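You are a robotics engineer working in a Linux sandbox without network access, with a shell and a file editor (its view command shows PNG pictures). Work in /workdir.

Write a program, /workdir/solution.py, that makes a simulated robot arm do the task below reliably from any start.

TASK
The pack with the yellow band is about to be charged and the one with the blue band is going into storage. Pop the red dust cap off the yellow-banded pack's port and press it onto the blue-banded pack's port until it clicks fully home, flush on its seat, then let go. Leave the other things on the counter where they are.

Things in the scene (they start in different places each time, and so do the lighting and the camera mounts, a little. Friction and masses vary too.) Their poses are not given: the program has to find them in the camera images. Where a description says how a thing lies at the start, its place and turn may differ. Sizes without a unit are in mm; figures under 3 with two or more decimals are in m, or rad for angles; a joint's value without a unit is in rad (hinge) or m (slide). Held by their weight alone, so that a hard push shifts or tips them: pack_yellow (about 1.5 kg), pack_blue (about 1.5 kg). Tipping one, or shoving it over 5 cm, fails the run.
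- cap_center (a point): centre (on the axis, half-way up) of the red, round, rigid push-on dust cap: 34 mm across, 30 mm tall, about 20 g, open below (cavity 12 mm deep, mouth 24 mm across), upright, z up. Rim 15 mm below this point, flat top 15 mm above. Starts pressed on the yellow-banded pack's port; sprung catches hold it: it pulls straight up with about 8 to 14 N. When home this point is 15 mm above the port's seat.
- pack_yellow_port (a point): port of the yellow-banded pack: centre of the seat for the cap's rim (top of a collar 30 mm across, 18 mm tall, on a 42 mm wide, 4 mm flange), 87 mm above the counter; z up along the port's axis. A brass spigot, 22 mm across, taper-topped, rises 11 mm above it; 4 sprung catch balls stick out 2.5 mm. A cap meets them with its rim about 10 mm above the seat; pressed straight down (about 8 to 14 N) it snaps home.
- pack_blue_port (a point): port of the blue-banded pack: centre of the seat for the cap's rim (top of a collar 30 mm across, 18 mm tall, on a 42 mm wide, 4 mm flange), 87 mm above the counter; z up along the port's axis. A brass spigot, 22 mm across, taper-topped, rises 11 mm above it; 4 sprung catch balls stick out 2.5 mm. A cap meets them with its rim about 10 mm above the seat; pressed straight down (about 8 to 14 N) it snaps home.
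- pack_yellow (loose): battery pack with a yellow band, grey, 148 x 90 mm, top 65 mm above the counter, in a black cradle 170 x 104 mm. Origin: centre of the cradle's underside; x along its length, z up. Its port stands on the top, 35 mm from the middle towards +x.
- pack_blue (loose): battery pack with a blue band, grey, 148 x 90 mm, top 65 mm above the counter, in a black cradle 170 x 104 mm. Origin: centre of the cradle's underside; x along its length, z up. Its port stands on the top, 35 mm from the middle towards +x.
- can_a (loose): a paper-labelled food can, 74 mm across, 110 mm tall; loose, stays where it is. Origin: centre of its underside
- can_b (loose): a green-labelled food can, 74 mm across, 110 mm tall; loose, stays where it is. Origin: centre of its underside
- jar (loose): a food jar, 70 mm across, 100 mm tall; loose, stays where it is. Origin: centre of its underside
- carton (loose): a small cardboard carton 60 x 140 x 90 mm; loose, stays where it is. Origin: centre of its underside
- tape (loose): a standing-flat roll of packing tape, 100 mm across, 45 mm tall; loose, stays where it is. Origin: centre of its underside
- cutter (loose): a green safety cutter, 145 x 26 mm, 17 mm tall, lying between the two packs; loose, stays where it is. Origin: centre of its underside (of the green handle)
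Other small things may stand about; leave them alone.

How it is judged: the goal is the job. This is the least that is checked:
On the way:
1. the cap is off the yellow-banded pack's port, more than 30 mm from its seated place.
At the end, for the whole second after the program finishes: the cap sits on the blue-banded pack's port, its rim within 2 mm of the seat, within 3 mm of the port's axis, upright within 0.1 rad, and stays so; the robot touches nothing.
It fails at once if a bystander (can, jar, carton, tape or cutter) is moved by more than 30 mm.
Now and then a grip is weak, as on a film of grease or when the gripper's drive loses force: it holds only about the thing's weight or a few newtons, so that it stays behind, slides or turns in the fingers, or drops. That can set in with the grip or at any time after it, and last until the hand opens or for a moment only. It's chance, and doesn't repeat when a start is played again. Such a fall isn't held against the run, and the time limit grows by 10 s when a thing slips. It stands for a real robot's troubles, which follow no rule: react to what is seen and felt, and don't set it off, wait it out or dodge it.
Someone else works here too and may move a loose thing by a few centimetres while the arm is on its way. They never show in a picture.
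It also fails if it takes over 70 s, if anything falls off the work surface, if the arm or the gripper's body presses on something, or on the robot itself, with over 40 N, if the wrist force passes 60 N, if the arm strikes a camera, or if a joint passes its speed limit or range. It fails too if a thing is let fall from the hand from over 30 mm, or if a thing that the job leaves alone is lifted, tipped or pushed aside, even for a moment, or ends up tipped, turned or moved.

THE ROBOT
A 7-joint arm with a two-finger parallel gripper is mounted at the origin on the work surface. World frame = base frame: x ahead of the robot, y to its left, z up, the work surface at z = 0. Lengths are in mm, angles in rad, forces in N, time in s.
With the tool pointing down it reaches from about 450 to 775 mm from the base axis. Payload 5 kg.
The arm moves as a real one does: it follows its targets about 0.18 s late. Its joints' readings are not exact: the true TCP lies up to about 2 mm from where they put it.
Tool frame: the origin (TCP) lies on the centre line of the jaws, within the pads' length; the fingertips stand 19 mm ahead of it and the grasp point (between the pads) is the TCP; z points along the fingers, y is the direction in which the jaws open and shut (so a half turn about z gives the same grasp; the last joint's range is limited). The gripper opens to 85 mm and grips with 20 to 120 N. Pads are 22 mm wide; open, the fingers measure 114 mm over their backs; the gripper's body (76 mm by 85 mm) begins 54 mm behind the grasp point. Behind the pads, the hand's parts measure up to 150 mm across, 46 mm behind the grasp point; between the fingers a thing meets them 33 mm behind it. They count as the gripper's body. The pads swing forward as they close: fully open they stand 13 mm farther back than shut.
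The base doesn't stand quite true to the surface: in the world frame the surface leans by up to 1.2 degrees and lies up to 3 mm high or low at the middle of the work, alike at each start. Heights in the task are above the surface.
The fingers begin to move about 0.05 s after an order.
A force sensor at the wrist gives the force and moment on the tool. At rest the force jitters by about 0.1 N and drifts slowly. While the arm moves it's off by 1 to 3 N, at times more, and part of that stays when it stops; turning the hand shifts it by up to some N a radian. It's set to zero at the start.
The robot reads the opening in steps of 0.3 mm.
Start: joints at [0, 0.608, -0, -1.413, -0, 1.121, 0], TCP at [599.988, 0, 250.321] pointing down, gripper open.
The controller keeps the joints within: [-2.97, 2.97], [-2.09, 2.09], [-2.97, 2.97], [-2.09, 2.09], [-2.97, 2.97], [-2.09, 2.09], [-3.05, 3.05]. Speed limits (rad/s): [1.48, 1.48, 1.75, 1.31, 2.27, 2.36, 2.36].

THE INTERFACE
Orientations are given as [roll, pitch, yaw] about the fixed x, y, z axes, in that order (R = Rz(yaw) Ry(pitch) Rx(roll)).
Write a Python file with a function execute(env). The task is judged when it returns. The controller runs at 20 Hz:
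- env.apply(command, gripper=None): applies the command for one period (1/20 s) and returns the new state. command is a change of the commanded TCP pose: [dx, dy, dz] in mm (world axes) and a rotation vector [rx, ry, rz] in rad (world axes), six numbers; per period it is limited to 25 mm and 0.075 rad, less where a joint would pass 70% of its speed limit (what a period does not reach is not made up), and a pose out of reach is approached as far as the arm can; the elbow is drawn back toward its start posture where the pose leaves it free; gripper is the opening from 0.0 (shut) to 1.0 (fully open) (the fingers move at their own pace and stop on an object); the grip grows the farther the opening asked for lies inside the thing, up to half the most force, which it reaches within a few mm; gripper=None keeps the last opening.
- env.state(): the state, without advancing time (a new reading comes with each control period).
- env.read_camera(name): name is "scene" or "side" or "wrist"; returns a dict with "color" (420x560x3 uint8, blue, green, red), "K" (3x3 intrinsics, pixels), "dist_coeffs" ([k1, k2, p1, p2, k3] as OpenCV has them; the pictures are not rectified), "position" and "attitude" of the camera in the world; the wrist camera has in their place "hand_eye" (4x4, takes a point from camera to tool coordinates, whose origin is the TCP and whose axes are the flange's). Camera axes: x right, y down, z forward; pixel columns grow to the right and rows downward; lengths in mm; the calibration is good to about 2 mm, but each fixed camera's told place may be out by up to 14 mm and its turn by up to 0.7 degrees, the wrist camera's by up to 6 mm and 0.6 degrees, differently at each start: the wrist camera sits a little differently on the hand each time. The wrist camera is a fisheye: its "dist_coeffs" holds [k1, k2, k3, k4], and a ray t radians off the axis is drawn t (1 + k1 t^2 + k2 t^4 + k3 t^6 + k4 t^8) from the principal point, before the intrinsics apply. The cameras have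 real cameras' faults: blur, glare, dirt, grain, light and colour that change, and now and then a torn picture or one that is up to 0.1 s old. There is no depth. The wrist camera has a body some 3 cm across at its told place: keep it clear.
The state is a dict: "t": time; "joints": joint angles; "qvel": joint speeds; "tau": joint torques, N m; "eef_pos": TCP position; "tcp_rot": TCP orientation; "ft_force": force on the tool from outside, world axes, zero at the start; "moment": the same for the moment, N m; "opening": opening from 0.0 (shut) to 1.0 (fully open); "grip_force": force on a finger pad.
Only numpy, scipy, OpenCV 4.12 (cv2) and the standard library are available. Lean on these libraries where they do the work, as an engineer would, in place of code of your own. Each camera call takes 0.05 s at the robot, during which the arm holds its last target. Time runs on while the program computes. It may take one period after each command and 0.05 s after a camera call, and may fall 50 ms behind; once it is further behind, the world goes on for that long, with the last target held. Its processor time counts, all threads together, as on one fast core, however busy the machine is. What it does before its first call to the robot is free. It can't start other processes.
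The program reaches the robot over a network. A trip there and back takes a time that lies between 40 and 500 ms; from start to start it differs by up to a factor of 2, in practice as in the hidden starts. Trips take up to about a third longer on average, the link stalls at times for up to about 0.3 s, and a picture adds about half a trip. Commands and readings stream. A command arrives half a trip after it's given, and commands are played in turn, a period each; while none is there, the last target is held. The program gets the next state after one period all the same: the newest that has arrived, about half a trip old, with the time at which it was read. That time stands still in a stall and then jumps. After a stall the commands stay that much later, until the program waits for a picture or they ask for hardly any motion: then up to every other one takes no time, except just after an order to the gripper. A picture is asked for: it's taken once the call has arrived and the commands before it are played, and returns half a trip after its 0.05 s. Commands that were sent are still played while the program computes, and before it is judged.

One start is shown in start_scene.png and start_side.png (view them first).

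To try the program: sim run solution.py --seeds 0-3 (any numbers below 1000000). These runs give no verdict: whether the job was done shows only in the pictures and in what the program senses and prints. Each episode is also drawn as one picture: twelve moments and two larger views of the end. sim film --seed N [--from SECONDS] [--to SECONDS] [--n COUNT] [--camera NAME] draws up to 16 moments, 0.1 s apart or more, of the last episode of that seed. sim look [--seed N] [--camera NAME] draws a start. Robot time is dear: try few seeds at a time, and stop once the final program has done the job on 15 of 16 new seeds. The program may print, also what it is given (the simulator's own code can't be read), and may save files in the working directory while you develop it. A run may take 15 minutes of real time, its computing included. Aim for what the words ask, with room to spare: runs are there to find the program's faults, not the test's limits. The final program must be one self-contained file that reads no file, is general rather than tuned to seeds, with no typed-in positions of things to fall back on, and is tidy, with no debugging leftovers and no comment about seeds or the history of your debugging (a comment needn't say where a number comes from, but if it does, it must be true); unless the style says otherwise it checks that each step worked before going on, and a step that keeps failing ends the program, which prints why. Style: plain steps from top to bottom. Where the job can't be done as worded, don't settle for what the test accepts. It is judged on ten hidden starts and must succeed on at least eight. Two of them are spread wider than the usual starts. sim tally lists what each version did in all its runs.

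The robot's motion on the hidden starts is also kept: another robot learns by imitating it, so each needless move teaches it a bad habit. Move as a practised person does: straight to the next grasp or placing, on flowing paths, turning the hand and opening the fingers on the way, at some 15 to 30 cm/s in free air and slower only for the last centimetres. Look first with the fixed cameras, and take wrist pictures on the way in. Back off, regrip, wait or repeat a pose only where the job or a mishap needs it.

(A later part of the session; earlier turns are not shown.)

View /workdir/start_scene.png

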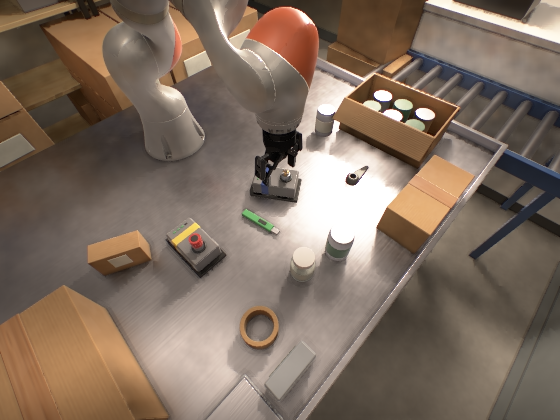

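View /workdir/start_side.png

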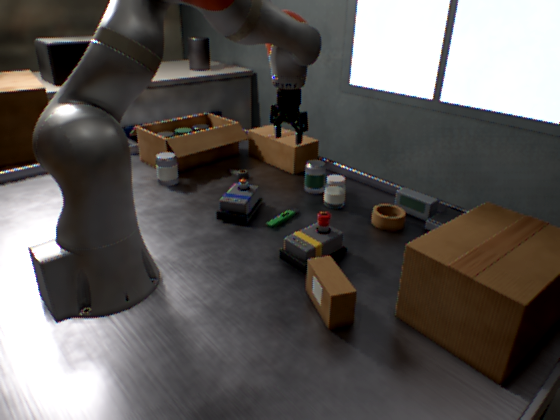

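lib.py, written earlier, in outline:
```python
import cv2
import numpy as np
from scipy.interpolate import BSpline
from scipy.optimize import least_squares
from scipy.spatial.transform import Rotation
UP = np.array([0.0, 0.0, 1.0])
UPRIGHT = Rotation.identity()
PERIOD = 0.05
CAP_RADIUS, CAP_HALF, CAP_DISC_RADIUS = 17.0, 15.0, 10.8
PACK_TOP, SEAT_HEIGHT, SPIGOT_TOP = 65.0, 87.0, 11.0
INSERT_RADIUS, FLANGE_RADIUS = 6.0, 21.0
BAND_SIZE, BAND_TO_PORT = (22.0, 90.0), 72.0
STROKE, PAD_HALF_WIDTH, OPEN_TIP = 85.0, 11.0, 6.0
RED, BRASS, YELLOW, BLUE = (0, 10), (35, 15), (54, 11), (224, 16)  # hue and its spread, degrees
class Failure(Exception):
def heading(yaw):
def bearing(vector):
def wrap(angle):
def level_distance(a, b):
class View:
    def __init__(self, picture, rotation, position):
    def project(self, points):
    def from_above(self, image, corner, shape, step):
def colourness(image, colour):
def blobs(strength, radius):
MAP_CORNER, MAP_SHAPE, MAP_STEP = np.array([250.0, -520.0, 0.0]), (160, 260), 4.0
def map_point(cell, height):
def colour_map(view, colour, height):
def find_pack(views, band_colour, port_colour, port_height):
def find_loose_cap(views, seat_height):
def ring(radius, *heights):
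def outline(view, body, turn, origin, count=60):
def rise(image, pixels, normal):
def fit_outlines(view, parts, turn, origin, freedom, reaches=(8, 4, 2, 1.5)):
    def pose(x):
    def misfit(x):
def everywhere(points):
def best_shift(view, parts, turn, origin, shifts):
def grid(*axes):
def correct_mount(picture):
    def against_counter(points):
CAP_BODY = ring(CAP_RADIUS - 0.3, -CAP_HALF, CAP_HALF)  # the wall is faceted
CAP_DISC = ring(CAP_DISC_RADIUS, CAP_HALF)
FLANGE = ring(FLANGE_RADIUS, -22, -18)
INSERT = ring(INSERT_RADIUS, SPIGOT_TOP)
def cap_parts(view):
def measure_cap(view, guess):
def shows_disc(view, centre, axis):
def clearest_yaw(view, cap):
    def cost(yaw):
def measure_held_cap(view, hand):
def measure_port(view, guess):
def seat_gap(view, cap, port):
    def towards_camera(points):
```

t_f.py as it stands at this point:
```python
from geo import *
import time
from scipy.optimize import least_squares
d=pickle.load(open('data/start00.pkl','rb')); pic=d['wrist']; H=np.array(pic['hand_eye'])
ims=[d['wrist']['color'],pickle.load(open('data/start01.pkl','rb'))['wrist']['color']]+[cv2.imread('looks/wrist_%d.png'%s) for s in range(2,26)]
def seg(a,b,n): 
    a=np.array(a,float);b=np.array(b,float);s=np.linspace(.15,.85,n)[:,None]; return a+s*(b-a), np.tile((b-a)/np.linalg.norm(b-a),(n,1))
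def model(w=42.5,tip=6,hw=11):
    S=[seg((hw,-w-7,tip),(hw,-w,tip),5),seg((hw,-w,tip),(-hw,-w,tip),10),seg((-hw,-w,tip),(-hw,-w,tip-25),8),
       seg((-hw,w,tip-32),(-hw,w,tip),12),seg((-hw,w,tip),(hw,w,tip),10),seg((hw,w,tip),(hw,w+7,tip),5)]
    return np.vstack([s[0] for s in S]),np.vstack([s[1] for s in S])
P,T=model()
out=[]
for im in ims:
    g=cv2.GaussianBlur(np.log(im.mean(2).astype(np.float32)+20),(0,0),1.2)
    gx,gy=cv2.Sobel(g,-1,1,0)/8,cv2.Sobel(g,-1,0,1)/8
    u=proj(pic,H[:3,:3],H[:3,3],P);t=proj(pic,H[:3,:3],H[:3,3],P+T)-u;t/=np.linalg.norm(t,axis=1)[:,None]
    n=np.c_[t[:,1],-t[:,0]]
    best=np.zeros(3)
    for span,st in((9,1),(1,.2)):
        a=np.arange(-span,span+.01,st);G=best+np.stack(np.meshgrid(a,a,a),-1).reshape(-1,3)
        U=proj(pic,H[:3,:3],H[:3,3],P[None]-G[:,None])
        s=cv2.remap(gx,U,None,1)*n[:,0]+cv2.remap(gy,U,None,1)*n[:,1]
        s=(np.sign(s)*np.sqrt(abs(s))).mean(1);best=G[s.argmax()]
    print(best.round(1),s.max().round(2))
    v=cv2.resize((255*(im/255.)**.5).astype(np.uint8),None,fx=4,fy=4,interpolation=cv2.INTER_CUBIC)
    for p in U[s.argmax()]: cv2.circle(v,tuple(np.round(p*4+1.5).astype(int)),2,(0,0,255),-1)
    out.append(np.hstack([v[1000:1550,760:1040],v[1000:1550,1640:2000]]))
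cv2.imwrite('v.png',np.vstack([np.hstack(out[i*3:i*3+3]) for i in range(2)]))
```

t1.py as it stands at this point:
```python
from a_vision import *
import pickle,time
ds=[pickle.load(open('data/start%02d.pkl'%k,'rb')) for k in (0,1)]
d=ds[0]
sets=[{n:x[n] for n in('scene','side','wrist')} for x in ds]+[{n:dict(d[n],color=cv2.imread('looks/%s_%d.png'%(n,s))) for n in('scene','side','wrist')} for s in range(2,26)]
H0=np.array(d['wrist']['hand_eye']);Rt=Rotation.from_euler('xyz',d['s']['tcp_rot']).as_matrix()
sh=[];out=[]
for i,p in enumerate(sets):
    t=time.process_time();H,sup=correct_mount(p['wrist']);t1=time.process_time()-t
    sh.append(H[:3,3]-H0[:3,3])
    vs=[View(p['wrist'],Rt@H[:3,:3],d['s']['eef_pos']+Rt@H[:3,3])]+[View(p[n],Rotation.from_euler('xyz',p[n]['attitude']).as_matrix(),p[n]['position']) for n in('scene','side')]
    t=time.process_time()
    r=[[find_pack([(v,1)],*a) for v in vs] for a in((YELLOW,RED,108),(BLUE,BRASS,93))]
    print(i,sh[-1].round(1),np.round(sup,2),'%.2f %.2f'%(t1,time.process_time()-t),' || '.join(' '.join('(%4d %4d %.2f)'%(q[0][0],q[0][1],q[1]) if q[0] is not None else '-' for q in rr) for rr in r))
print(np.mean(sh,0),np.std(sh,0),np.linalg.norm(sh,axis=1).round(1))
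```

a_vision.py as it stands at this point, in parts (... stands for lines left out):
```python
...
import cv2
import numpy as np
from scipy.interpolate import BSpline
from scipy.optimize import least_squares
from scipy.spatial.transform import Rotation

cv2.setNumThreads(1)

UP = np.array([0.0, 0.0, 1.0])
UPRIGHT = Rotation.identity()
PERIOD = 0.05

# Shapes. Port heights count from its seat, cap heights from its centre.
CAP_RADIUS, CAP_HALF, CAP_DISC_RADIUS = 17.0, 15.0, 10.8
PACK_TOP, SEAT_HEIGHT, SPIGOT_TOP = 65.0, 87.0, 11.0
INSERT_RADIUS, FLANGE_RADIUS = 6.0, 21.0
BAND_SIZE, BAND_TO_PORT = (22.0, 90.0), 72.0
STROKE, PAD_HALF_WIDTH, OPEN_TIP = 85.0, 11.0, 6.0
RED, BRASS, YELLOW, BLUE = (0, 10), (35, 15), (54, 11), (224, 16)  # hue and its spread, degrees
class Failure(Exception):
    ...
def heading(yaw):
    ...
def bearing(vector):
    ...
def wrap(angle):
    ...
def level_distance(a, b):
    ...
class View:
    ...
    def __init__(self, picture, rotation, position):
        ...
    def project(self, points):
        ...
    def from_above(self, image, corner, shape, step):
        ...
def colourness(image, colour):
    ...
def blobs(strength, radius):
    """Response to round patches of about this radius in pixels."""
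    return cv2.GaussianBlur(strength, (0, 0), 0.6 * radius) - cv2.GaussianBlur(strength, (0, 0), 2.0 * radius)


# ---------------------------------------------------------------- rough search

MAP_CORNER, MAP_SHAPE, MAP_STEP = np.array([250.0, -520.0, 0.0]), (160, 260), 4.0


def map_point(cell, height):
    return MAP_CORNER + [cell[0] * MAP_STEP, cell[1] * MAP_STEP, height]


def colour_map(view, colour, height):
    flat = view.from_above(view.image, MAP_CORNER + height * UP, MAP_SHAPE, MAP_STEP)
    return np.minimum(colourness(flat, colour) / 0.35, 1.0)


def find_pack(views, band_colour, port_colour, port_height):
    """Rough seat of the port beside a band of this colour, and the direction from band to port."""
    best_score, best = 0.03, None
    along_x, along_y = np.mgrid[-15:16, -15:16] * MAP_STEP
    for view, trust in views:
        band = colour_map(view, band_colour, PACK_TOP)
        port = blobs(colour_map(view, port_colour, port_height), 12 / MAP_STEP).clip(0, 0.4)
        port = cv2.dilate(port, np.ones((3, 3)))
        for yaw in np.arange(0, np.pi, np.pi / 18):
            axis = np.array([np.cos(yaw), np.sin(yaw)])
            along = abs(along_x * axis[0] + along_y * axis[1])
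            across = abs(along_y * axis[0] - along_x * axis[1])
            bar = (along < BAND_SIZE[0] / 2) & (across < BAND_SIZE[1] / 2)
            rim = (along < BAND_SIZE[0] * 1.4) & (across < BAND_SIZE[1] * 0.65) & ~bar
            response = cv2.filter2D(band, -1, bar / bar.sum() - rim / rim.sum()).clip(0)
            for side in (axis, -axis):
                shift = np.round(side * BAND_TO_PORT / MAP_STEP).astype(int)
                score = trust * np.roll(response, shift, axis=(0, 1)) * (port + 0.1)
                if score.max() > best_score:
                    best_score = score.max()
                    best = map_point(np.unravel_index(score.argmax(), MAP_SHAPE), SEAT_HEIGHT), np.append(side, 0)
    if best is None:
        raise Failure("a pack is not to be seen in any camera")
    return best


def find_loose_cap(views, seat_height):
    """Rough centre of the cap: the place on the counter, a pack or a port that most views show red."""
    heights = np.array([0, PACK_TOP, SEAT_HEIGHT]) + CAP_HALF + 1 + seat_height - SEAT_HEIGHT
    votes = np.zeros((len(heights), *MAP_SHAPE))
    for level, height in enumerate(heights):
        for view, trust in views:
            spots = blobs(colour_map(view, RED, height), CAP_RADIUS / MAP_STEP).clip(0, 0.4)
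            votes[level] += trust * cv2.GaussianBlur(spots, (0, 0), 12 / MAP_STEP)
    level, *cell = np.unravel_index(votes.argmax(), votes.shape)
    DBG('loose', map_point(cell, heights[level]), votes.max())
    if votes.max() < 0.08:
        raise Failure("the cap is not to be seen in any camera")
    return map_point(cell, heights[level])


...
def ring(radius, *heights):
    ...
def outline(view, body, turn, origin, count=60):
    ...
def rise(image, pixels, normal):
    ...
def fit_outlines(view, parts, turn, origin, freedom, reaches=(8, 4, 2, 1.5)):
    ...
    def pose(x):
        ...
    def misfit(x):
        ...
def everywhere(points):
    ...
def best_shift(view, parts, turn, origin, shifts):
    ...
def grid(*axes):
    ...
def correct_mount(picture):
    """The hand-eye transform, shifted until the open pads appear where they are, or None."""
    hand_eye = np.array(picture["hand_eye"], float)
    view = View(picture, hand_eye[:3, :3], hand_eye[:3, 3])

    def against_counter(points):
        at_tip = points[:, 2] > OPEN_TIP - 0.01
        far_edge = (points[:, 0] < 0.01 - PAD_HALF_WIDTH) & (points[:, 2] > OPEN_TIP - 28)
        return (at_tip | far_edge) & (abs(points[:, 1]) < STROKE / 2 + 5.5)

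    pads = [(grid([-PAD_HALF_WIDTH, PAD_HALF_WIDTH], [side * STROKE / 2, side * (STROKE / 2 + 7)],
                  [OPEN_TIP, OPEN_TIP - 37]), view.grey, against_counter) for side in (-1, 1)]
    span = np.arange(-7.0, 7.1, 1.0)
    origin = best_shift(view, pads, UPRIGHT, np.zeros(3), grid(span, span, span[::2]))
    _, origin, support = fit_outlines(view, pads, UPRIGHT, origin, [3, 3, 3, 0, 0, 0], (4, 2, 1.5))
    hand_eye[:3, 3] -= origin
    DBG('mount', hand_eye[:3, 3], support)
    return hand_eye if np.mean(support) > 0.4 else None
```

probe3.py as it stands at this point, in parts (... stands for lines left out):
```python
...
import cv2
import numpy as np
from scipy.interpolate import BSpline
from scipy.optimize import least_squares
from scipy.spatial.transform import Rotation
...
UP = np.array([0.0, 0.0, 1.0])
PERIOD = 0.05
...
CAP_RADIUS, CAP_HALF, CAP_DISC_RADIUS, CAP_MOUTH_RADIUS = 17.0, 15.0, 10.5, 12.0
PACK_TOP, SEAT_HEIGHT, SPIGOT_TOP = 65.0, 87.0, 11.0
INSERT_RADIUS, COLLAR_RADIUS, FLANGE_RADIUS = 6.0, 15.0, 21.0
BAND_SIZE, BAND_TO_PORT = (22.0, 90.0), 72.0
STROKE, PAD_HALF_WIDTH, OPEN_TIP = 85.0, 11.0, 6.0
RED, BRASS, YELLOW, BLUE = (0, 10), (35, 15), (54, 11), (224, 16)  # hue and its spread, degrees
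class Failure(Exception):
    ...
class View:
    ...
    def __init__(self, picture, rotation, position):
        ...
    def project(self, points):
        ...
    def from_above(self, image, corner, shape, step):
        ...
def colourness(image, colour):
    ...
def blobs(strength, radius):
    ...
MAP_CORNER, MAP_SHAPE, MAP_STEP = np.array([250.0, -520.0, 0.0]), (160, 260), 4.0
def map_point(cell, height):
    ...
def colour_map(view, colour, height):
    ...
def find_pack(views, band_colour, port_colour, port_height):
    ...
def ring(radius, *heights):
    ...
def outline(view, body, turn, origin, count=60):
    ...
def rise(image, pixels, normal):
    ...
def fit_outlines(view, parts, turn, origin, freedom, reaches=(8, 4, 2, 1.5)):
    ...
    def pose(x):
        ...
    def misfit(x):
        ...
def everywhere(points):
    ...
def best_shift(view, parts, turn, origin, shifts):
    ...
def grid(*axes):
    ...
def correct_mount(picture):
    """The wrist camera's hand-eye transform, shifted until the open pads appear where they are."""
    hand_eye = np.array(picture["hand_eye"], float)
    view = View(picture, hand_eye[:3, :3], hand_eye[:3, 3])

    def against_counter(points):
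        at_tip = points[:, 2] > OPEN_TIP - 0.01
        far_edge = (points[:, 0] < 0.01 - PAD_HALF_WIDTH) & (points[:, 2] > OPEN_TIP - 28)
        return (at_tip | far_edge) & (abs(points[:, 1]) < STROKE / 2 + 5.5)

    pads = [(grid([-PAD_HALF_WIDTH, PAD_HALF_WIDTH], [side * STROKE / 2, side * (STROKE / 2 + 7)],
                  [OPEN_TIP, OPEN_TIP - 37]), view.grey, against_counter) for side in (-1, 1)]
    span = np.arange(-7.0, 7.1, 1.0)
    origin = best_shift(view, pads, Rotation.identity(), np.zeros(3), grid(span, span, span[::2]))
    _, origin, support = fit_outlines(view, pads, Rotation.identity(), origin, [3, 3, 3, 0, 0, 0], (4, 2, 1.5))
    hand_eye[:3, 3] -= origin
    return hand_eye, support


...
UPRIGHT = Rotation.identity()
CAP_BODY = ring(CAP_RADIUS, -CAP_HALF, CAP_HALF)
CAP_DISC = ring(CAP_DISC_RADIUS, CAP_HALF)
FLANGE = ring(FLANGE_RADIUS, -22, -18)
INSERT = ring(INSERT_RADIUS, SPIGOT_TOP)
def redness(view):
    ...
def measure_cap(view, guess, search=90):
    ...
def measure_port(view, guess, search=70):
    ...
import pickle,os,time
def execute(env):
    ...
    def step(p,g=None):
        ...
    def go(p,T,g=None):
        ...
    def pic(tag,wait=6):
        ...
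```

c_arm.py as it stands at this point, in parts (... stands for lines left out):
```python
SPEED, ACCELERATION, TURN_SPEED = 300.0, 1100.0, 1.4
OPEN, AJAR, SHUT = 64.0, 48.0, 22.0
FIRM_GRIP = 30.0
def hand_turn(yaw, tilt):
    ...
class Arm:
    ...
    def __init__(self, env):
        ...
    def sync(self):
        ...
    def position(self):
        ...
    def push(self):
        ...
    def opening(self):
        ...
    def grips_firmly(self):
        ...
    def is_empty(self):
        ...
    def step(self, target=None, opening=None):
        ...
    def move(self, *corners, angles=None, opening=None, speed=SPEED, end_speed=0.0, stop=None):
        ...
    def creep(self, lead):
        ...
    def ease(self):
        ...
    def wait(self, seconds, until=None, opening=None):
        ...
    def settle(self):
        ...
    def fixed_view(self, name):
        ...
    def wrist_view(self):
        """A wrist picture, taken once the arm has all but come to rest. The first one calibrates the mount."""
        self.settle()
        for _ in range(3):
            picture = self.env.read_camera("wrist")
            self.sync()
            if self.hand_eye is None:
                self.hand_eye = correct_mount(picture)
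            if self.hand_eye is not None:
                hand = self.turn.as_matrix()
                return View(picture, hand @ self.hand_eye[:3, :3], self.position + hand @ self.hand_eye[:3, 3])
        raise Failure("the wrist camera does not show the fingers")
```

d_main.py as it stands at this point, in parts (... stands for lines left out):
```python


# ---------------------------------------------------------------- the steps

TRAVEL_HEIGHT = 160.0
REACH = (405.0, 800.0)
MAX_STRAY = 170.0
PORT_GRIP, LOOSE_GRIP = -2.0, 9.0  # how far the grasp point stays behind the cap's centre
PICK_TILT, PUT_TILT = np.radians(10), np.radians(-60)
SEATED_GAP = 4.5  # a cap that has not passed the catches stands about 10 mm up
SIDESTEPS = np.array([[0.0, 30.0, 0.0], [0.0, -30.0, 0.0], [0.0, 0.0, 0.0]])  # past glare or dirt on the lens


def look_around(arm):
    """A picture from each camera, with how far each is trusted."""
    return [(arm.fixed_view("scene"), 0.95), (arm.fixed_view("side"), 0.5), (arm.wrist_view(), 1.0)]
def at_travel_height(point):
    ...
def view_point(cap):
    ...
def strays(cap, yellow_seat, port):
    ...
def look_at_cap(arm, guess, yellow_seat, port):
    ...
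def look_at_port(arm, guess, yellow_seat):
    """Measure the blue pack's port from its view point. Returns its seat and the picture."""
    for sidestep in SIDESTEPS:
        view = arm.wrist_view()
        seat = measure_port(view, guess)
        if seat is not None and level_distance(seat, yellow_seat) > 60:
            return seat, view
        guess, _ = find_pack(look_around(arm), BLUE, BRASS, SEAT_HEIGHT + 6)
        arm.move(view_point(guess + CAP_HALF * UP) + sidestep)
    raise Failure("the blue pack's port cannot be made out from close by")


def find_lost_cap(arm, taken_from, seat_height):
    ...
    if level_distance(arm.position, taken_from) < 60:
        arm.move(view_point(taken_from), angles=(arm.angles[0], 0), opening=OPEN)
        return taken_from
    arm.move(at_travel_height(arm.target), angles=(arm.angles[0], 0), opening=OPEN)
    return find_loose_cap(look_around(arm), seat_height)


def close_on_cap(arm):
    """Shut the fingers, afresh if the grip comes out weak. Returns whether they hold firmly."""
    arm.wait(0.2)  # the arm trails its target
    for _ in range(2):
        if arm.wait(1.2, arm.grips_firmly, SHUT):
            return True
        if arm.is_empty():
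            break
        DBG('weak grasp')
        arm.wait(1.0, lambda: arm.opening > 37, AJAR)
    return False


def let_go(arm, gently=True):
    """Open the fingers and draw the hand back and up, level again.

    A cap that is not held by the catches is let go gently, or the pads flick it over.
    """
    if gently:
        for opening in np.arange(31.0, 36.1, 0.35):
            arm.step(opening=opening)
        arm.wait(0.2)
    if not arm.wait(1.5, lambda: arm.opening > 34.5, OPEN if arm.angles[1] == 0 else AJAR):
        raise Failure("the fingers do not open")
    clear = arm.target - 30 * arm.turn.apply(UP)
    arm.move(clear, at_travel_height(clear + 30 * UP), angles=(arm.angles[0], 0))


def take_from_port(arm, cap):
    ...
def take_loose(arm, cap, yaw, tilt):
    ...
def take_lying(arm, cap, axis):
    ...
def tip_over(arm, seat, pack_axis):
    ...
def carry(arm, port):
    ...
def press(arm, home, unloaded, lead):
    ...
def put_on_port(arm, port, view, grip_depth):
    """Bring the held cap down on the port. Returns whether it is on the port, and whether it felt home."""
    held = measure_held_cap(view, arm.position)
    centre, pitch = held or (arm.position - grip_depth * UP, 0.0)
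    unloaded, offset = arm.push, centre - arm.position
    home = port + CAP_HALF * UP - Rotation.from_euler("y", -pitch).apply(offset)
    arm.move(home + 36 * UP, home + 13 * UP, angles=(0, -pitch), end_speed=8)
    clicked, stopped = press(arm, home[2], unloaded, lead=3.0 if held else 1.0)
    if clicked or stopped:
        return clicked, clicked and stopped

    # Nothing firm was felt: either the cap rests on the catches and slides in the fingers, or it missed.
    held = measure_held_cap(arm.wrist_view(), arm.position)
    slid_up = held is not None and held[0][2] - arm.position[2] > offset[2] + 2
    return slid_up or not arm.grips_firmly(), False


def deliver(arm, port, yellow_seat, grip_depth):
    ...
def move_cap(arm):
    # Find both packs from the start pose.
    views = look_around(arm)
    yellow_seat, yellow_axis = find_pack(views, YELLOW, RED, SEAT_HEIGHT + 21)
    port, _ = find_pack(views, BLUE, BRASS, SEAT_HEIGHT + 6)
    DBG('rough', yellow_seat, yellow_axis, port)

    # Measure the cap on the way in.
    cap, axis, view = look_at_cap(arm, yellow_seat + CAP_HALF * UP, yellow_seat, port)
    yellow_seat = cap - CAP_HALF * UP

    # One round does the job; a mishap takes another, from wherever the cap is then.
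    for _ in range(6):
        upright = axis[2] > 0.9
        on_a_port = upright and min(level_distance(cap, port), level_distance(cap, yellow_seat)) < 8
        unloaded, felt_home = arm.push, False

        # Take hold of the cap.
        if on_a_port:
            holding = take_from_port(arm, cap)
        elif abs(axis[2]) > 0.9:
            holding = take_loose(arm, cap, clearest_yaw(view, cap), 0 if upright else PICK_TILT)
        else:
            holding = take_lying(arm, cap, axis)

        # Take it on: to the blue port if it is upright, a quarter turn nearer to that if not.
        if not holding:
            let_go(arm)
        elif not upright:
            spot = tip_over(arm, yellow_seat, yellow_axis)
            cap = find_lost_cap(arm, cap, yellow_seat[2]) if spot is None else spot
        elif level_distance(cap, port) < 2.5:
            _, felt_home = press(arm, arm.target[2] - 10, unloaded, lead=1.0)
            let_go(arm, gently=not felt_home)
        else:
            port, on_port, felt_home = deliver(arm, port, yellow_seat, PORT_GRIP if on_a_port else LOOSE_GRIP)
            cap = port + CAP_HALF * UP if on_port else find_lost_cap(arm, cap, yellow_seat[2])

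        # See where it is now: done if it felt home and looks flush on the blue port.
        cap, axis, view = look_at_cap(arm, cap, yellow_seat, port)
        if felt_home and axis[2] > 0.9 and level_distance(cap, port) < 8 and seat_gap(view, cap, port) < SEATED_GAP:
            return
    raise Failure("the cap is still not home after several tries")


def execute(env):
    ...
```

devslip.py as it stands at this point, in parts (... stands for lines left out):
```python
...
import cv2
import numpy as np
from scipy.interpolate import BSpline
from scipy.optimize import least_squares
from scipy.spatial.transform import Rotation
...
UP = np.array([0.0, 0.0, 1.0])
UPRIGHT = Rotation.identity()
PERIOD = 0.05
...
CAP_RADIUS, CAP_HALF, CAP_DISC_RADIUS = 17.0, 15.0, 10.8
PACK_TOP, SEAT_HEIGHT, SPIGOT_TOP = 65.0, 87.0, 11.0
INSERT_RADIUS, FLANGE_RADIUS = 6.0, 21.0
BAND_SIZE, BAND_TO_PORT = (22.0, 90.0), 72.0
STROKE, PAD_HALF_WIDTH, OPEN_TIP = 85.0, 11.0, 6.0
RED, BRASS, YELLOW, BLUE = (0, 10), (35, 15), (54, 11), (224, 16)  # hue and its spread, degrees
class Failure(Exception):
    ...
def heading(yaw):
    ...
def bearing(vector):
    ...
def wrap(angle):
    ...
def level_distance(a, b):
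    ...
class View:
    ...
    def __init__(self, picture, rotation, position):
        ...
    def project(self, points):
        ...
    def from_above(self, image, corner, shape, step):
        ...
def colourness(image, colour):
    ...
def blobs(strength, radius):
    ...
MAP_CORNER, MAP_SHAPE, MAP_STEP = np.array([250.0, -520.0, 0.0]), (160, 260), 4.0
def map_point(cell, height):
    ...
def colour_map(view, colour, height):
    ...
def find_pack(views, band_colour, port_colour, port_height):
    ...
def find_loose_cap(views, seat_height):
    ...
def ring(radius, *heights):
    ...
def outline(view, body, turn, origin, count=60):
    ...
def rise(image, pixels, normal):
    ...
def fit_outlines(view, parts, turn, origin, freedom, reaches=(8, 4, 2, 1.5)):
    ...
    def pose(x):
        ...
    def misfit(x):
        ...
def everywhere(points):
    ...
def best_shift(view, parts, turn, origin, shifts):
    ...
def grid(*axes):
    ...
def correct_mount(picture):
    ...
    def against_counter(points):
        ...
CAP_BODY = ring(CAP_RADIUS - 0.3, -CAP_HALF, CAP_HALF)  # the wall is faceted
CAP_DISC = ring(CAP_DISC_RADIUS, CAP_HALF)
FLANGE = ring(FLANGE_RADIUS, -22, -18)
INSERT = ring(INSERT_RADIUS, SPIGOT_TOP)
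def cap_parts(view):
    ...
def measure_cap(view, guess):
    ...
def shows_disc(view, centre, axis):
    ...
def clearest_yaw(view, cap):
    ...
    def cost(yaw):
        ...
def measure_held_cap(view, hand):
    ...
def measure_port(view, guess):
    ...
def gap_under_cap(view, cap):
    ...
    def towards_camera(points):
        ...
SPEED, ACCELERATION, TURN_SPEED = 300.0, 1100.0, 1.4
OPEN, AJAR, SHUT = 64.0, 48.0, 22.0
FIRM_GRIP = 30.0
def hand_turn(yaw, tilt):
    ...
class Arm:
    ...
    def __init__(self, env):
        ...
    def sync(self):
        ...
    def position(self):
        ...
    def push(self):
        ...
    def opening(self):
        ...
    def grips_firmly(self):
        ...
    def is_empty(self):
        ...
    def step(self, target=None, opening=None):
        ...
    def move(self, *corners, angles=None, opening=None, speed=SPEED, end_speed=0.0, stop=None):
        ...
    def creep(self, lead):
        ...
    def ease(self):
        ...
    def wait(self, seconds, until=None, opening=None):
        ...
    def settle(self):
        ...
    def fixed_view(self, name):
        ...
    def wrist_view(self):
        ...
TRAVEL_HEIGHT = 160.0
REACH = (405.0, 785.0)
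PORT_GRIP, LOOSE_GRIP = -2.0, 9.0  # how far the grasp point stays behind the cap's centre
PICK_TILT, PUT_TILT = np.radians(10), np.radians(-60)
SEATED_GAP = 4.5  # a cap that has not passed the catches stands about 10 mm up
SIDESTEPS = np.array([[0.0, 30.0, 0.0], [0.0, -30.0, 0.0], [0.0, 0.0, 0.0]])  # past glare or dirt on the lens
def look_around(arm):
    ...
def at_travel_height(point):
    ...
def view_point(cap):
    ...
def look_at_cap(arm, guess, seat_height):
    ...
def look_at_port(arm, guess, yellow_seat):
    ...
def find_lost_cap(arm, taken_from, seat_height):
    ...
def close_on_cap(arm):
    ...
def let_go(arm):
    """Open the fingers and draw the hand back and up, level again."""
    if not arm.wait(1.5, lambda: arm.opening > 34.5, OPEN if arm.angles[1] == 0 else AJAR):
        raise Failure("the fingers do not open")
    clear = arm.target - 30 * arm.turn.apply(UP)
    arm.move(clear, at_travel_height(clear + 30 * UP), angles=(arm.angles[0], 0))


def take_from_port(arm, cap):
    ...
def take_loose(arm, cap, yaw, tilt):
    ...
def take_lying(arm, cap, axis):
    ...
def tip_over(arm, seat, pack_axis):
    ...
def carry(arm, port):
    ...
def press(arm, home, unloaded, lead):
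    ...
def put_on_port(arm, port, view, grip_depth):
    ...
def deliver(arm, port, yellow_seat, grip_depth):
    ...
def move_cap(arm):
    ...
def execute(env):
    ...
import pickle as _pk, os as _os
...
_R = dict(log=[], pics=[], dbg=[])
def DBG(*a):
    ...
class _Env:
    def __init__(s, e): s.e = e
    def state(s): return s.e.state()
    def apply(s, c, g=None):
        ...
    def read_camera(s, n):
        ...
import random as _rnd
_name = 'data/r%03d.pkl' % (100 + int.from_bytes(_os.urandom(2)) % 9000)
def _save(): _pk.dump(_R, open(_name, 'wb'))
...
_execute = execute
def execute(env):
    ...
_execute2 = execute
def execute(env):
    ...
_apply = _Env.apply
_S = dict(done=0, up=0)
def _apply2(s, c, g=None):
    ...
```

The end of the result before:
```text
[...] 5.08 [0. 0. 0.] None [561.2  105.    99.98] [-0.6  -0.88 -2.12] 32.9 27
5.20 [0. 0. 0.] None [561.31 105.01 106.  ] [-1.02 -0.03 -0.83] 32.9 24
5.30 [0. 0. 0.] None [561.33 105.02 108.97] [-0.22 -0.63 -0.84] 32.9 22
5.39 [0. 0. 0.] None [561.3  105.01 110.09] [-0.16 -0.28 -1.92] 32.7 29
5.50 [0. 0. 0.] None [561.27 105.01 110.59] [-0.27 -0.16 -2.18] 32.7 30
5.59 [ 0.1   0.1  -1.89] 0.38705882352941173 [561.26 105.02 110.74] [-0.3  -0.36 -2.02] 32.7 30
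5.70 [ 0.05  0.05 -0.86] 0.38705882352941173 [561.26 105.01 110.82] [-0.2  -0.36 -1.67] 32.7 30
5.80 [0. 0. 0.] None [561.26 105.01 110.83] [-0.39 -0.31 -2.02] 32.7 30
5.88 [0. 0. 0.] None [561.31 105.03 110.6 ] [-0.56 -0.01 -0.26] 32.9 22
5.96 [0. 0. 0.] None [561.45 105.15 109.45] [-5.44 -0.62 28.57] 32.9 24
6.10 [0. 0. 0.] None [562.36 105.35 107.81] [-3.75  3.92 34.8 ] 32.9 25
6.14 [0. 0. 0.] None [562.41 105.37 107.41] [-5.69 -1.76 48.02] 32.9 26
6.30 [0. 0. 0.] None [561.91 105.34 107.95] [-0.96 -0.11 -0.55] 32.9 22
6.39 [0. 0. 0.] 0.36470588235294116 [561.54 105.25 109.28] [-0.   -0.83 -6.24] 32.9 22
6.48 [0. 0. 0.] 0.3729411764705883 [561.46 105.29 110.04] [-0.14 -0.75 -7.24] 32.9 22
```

```bash
cd /workdir; for s in $(seq 100 159); do for c in scene side wrist; do p=$(sim look --seed $s --camera $c | awk '{print $2}'); mv $p looks/${c}_$s.png; done; done
(cat a_vision.py b_find.py; echo "LAST={}
def DBG(*a): LAST[a[0]]=a[1:]") | sed 's/^    return best$/    return (*best,best_score)/' > lib.py; cat > t6.py <<'E'
from lib import *
import pickle
np.set_printoptions(suppress=True,precision=2)
d=pickle.load(open('data/start00.pkl','rb'));H0=np.array(d['wrist']['hand_eye']);Rt=Rotation.from_euler('xyz',d['s']['tcp_rot']).as_matrix()
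S=[];out=[]
for s in range(100,160):
    p={n:dict(d[n],color=cv2.imread('looks/%s_%d.png'%(n,s))) for n in('scene','side','wrist')}
    H=correct_mount(p['wrist']);m=LAST['mount'];S.append((np.mean(m[1]),np.linalg.norm(m[0]-H0[:3,3])))
    if H is None: H=H0
    vs=[(View(p[n],Rotation.from_euler('xyz',p[n]['attitude']).as_matrix(),p[n]['position']),t) for n,t in(('scene',.95),('side',.5))]+[(View(p['wrist'],Rt@H[:3,:3],d['s']['eef_pos']+Rt@H[:3,3]),1)]
    im=p['scene']['color'].copy();v=vs[0][0];sc=[]
    for a,col in(((YELLOW,RED,108),(0,255,255)),((BLUE,BRASS,93),(255,255,0))):
        q,ax,score=find_pack(vs,*a);sc.append(score)
        c=(q-v.position)@v.rotation;u=(v.K@c/c[2])[:2];cv2.circle(im,tuple(u.astype(int)),14,col,1)
    im=im[130:330,140:390].copy();cv2.putText(im,'%d %.2f %.2f'%(s,*sc),(2,14),0,.5,(0,255,0),1);out.append(im)
S=np.array(S);print(np.sort(S[:,0])[:8],np.sort(S[:,1])[-8:])
cv2.imwrite('v.png',np.vstack([np.hstack(out[i*8:i*8+8]+[out[0]*0]*(8-len(out[i*8:i*8+8]))) for i in range(8)]))
E
python3 t6.py
```

View /workdir/v.png

```text
[0.6  0.61 0.62 0.62 0.62 0.66 0.66 0.68] [6.6  6.65 6.9  7.02 7.11 7.18 7.28 7.79]
```

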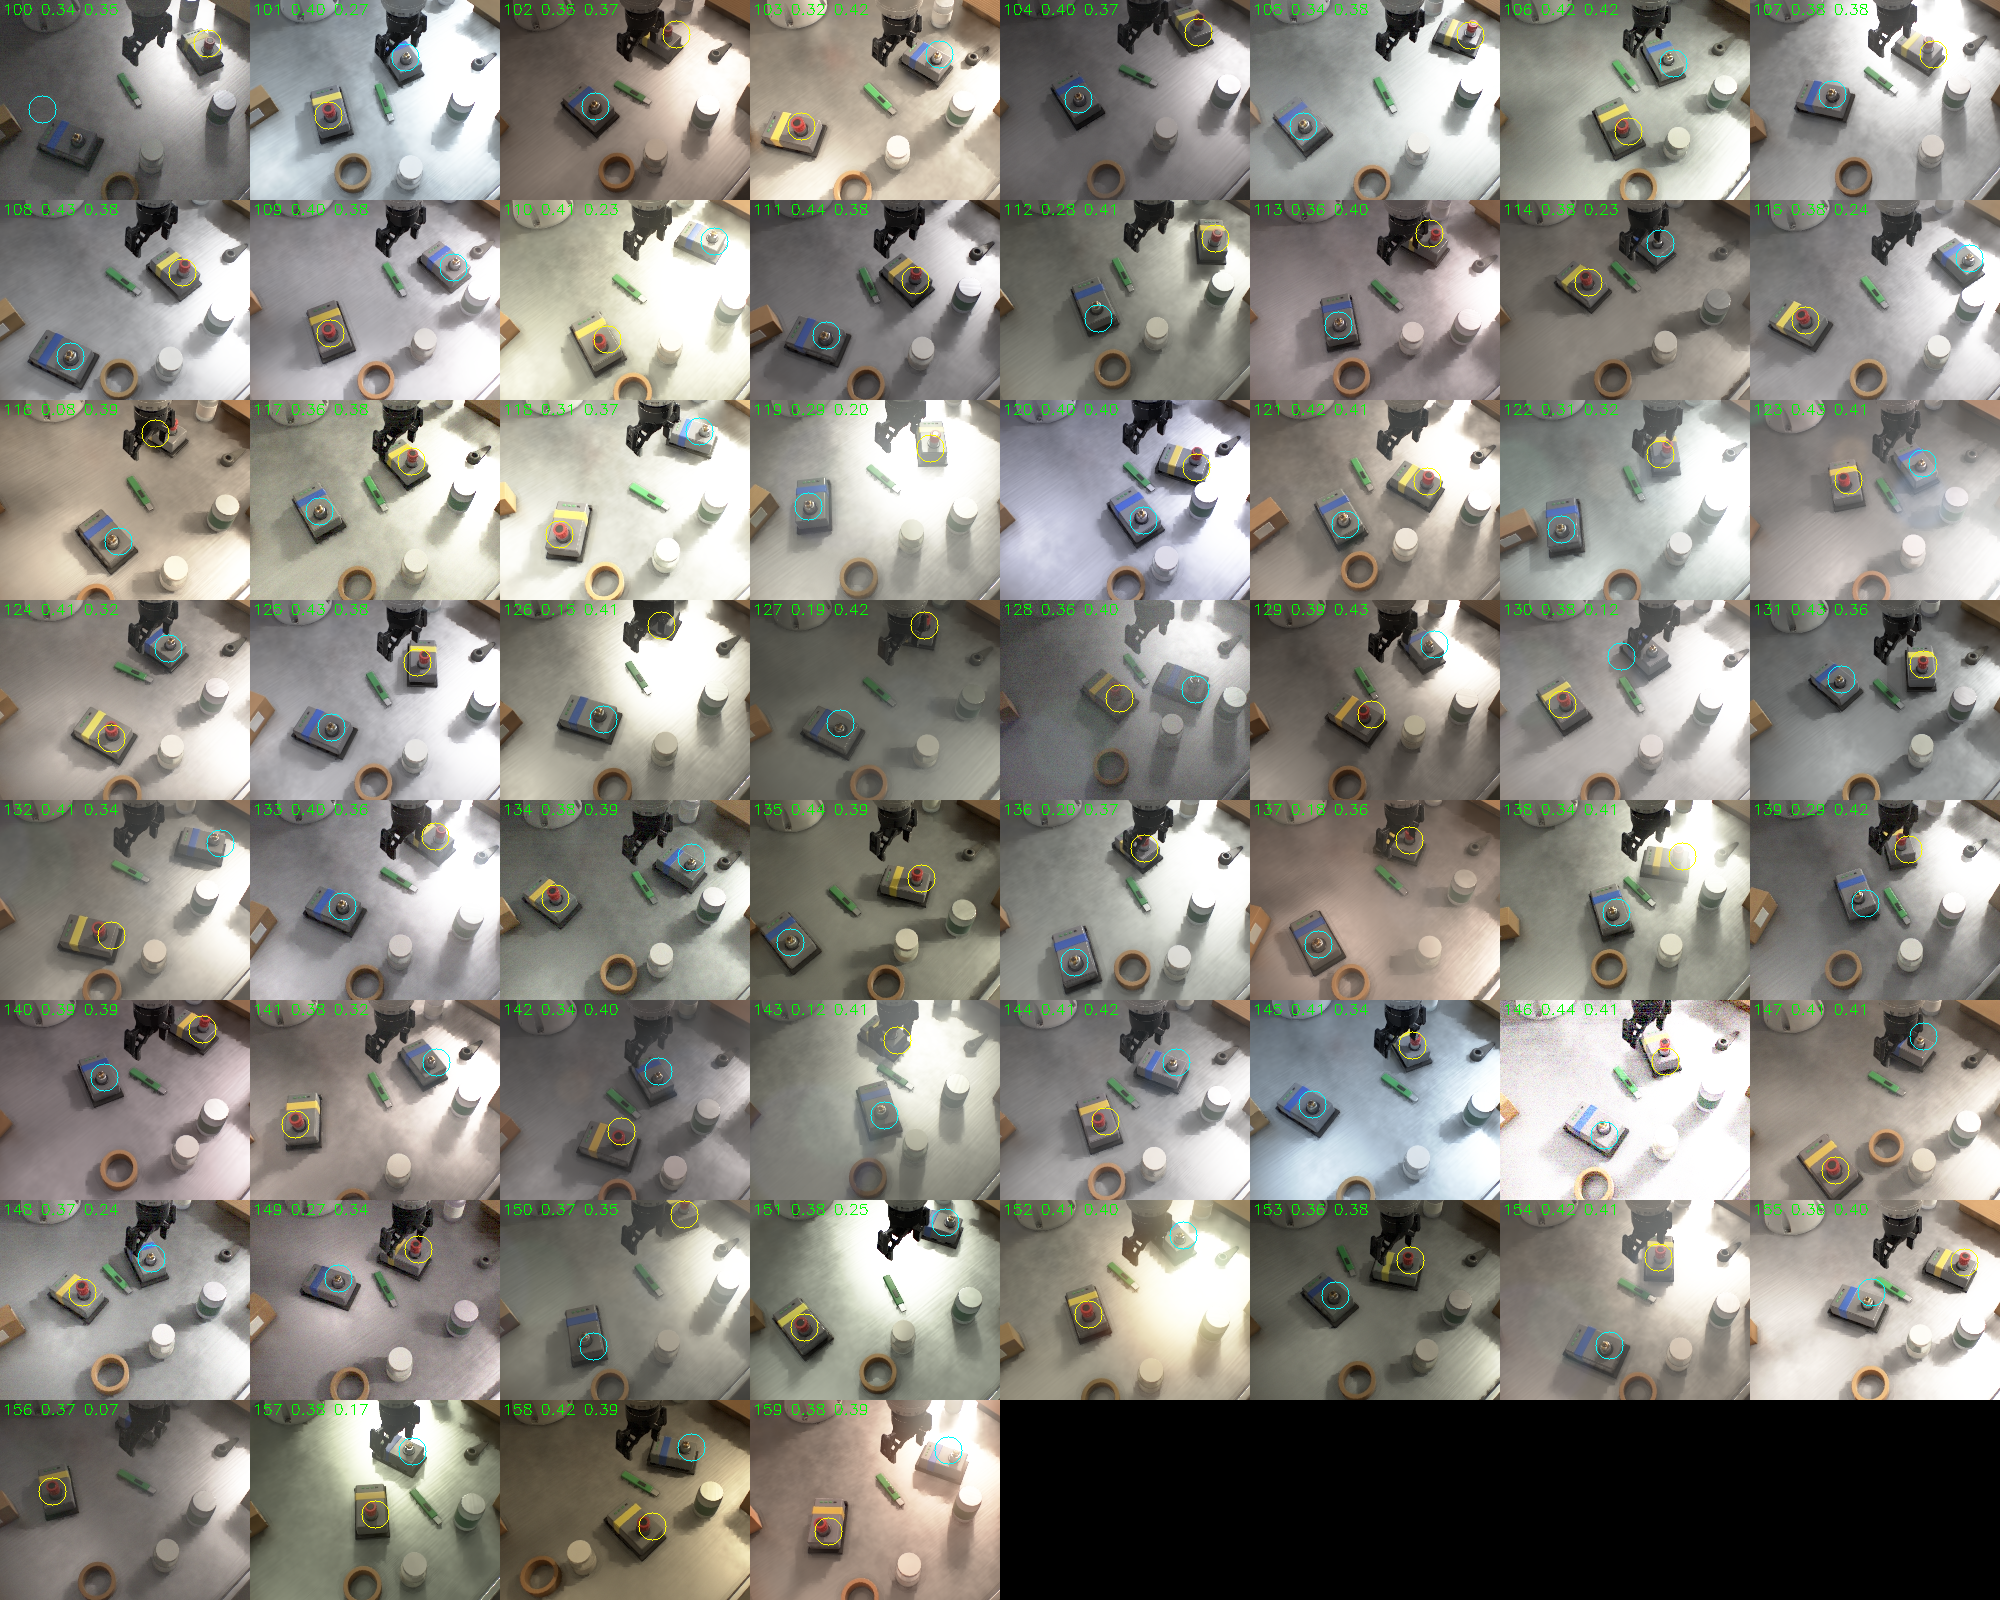

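```bash
cd /workdir; python3 - <<'E'
s=open('a_vision.py').read()
a=s.index('def find_pack(');b=s.index('def find_loose_cap(')
s=s[:a]+'''def pack_scores(view, band_colour, port_colour, port_height):
    """For each place on the map and each of PACK_YAWS: how well a port there and a band beside it show."""
    band = colour_map(view, band_colour, PACK_TOP)
    port = colour_map(view, port_colour, port_height)
    port = blobs(port, 12 / MAP_STEP) - cv2.GaussianBlur(port, (0, 0), 40 / MAP_STEP)
    port = cv2.dilate(port.clip(0, 0.3), np.ones((3, 3)))
    x, y = np.mgrid[-15:16, -15:16] * MAP_STEP
    responses = []
    for yaw in PACK_YAWS[:len(PACK_YAWS) // 2]:
        along, across = abs(x * np.cos(yaw) + y * np.sin(yaw)), abs(y * np.cos(yaw) - x * np.sin(yaw))
        bar = (along < BAND_SIZE[0] / 2) & (across < BAND_SIZE[1] / 2)
        rim = (along < BAND_SIZE[0] * 1.4) & (across < BAND_SIZE[1] * 0.65) & ~bar
        responses.append(cv2.filter2D(band, -1, bar / bar.sum() - rim / rim.sum()).clip(0))
    shifts = [np.round(heading(yaw)[:2] * BAND_TO_PORT / MAP_STEP).astype(int) for yaw in PACK_YAWS]
    return np.array([np.roll(response, shift, axis=(0, 1))
                     for response, shift in zip(responses * 2, shifts)]) * (port + 0.1) / 0.4


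def find_pack(views, band_colour, port_colour, port_height):
    """Rough seat of the port beside a band of this colour, the way from band to port, and a score, 0 to 1."""
    scores = [trust * pack_scores(view, band_colour, port_colour, port_height) for view, trust in views]
    peaks = np.array([score.max(axis=0) for score in scores])
    agreement = sum(cv2.dilate(peak, np.ones((21, 21))) for peak in peaks)
    in_reach = np.hypot(*(np.indices(MAP_SHAPE) * MAP_STEP + MAP_CORNER[:2, None, None])) > REACH[0]
    best, row, column = np.unravel_index((peaks * agreement * in_reach).argmax(), peaks.shape)
    if peaks[best, row, column] < 0.05:
        raise Failure("a pack is not to be seen in any camera")
    yaw = PACK_YAWS[scores[best][:, row, column].argmax()]
    return map_point((row, column), SEAT_HEIGHT), heading(yaw), peaks[best, row, column]


'''+s[b:]
s=s.replace("(160, 260), 4.0\n","(160, 260), 4.0\nPACK_YAWS = np.radians(np.arange(0, 360, 10))\n").replace("PERIOD = 0.05\n","PERIOD = 0.05\nREACH = (405.0, 800.0)\n")
s=s.replace("    return hand_eye if np.mean(support) > 0.4 else None","    return hand_eye").replace("    hand_eye[:3, 3] -= origin\n","    if np.mean(support) > 0.3:\n        hand_eye[:3, 3] -= origin\n").replace("appear where they are, or None.","appear where they are.")
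open('a_vision.py','w').write(s)
s=open('c_arm.py').read()
a=s.index('        for _ in range(3):\n            picture')
s=s[:a]+'''        picture = self.env.read_camera("wrist")
        self.sync()
        if self.hand_eye is None:
            self.hand_eye = correct_mount(picture)
        hand = self.turn.as_matrix()
        return View(picture, hand @ self.hand_eye[:3, :3], self.position + hand @ self.hand_eye[:3, 3])
'''
open('c_arm.py','w').write(s)
s=open('d_main.py').read()
s=s.replace("REACH = (405.0, 800.0)\n","").replace("guess, _ = find_pack(look_around(arm), BLUE, BRASS, SEAT_HEIGHT + 6)","guess, _, _ = find_pack(look_around(arm), *BLUE_PACK)")
s=s.replace("yellow_seat, yellow_axis = find_pack(views, YELLOW, RED, SEAT_HEIGHT + 21)","yellow_seat, yellow_axis, _ = find_pack(views, *YELLOW_PACK)").replace("port, _ = find_pack(views, BLUE, BRASS, SEAT_HEIGHT + 6)","port, _, blue_score = find_pack(views, *BLUE_PACK)")
s=s.replace("MAX_STRAY = 170.0\n","MAX_STRAY = 170.0\nYELLOW_PACK = (YELLOW, RED, SEAT_HEIGHT + 21)  # band colour, and colour and height of what shows at the port\nBLUE_PACK = (BLUE, BRASS, SEAT_HEIGHT + 6)\n")
s=s.replace('''    # Measure the cap on the way in.
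''','''    # Measure the cap on the way in. If the hand hid the blue pack, it is out of the way now.
''').replace('''    yellow_seat = cap - CAP_HALF * UP
''','''    yellow_seat = cap - CAP_HALF * UP
    if blue_score < 0.45:
        port, _, _ = find_pack([*views, (arm.fixed_view("scene"), 1.0)], *BLUE_PACK)
''')
s=s.replace('''def close_on_cap(arm):''','''def loosen(arm):
    """Ease the pads off the cap: opened at once, they flick over a cap that the catches do not hold."""
    for opening in np.arange(31.0, 36.1, 0.35):
        arm.step(opening=opening)
    arm.wait(0.2)


def close_on_cap(arm):''')
s=s.replace('''        DBG('weak grasp')
''','''        DBG('weak grasp')
        loosen(arm)
''').replace('''level again.

    A cap that is not held by the catches is let go gently, or the pads flick it over.
    """
    if gently:
        for opening in np.arange(31.0, 36.1, 0.35):
            arm.step(opening=opening)
        arm.wait(0.2)
''','''level again."""
    if gently:
        loosen(arm)
''')
s=s.replace('''    held = measure_held_cap(arm.wrist_view(), arm.position)
    slid_up = held is not None and held[0][2] - arm.position[2] > offset[2] + 2
    return slid_up or not arm.grips_firmly(), False''','''    if not arm.grips_firmly():
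        return True, False
    held = measure_held_cap(arm.wrist_view(), arm.position)
    return held is not None and held[0][2] - arm.position[2] > offset[2] + 2, False''')
open('d_main.py','w').write(s)
E
(cat a_vision.py b_find.py; echo "LAST={}
def DBG(*a): LAST[a[0]]=a[1:]") > lib.py; time python3 t6.py
```

View /workdir/v.png

```text
[0.6  0.61 0.62 0.62 0.62 0.66 0.66 0.68] [6.6  6.65 6.9  7.02 7.11 7.18 7.28 7.79]

real	0m31.726s
user	0m31.473s
sys	0m0.775s
```

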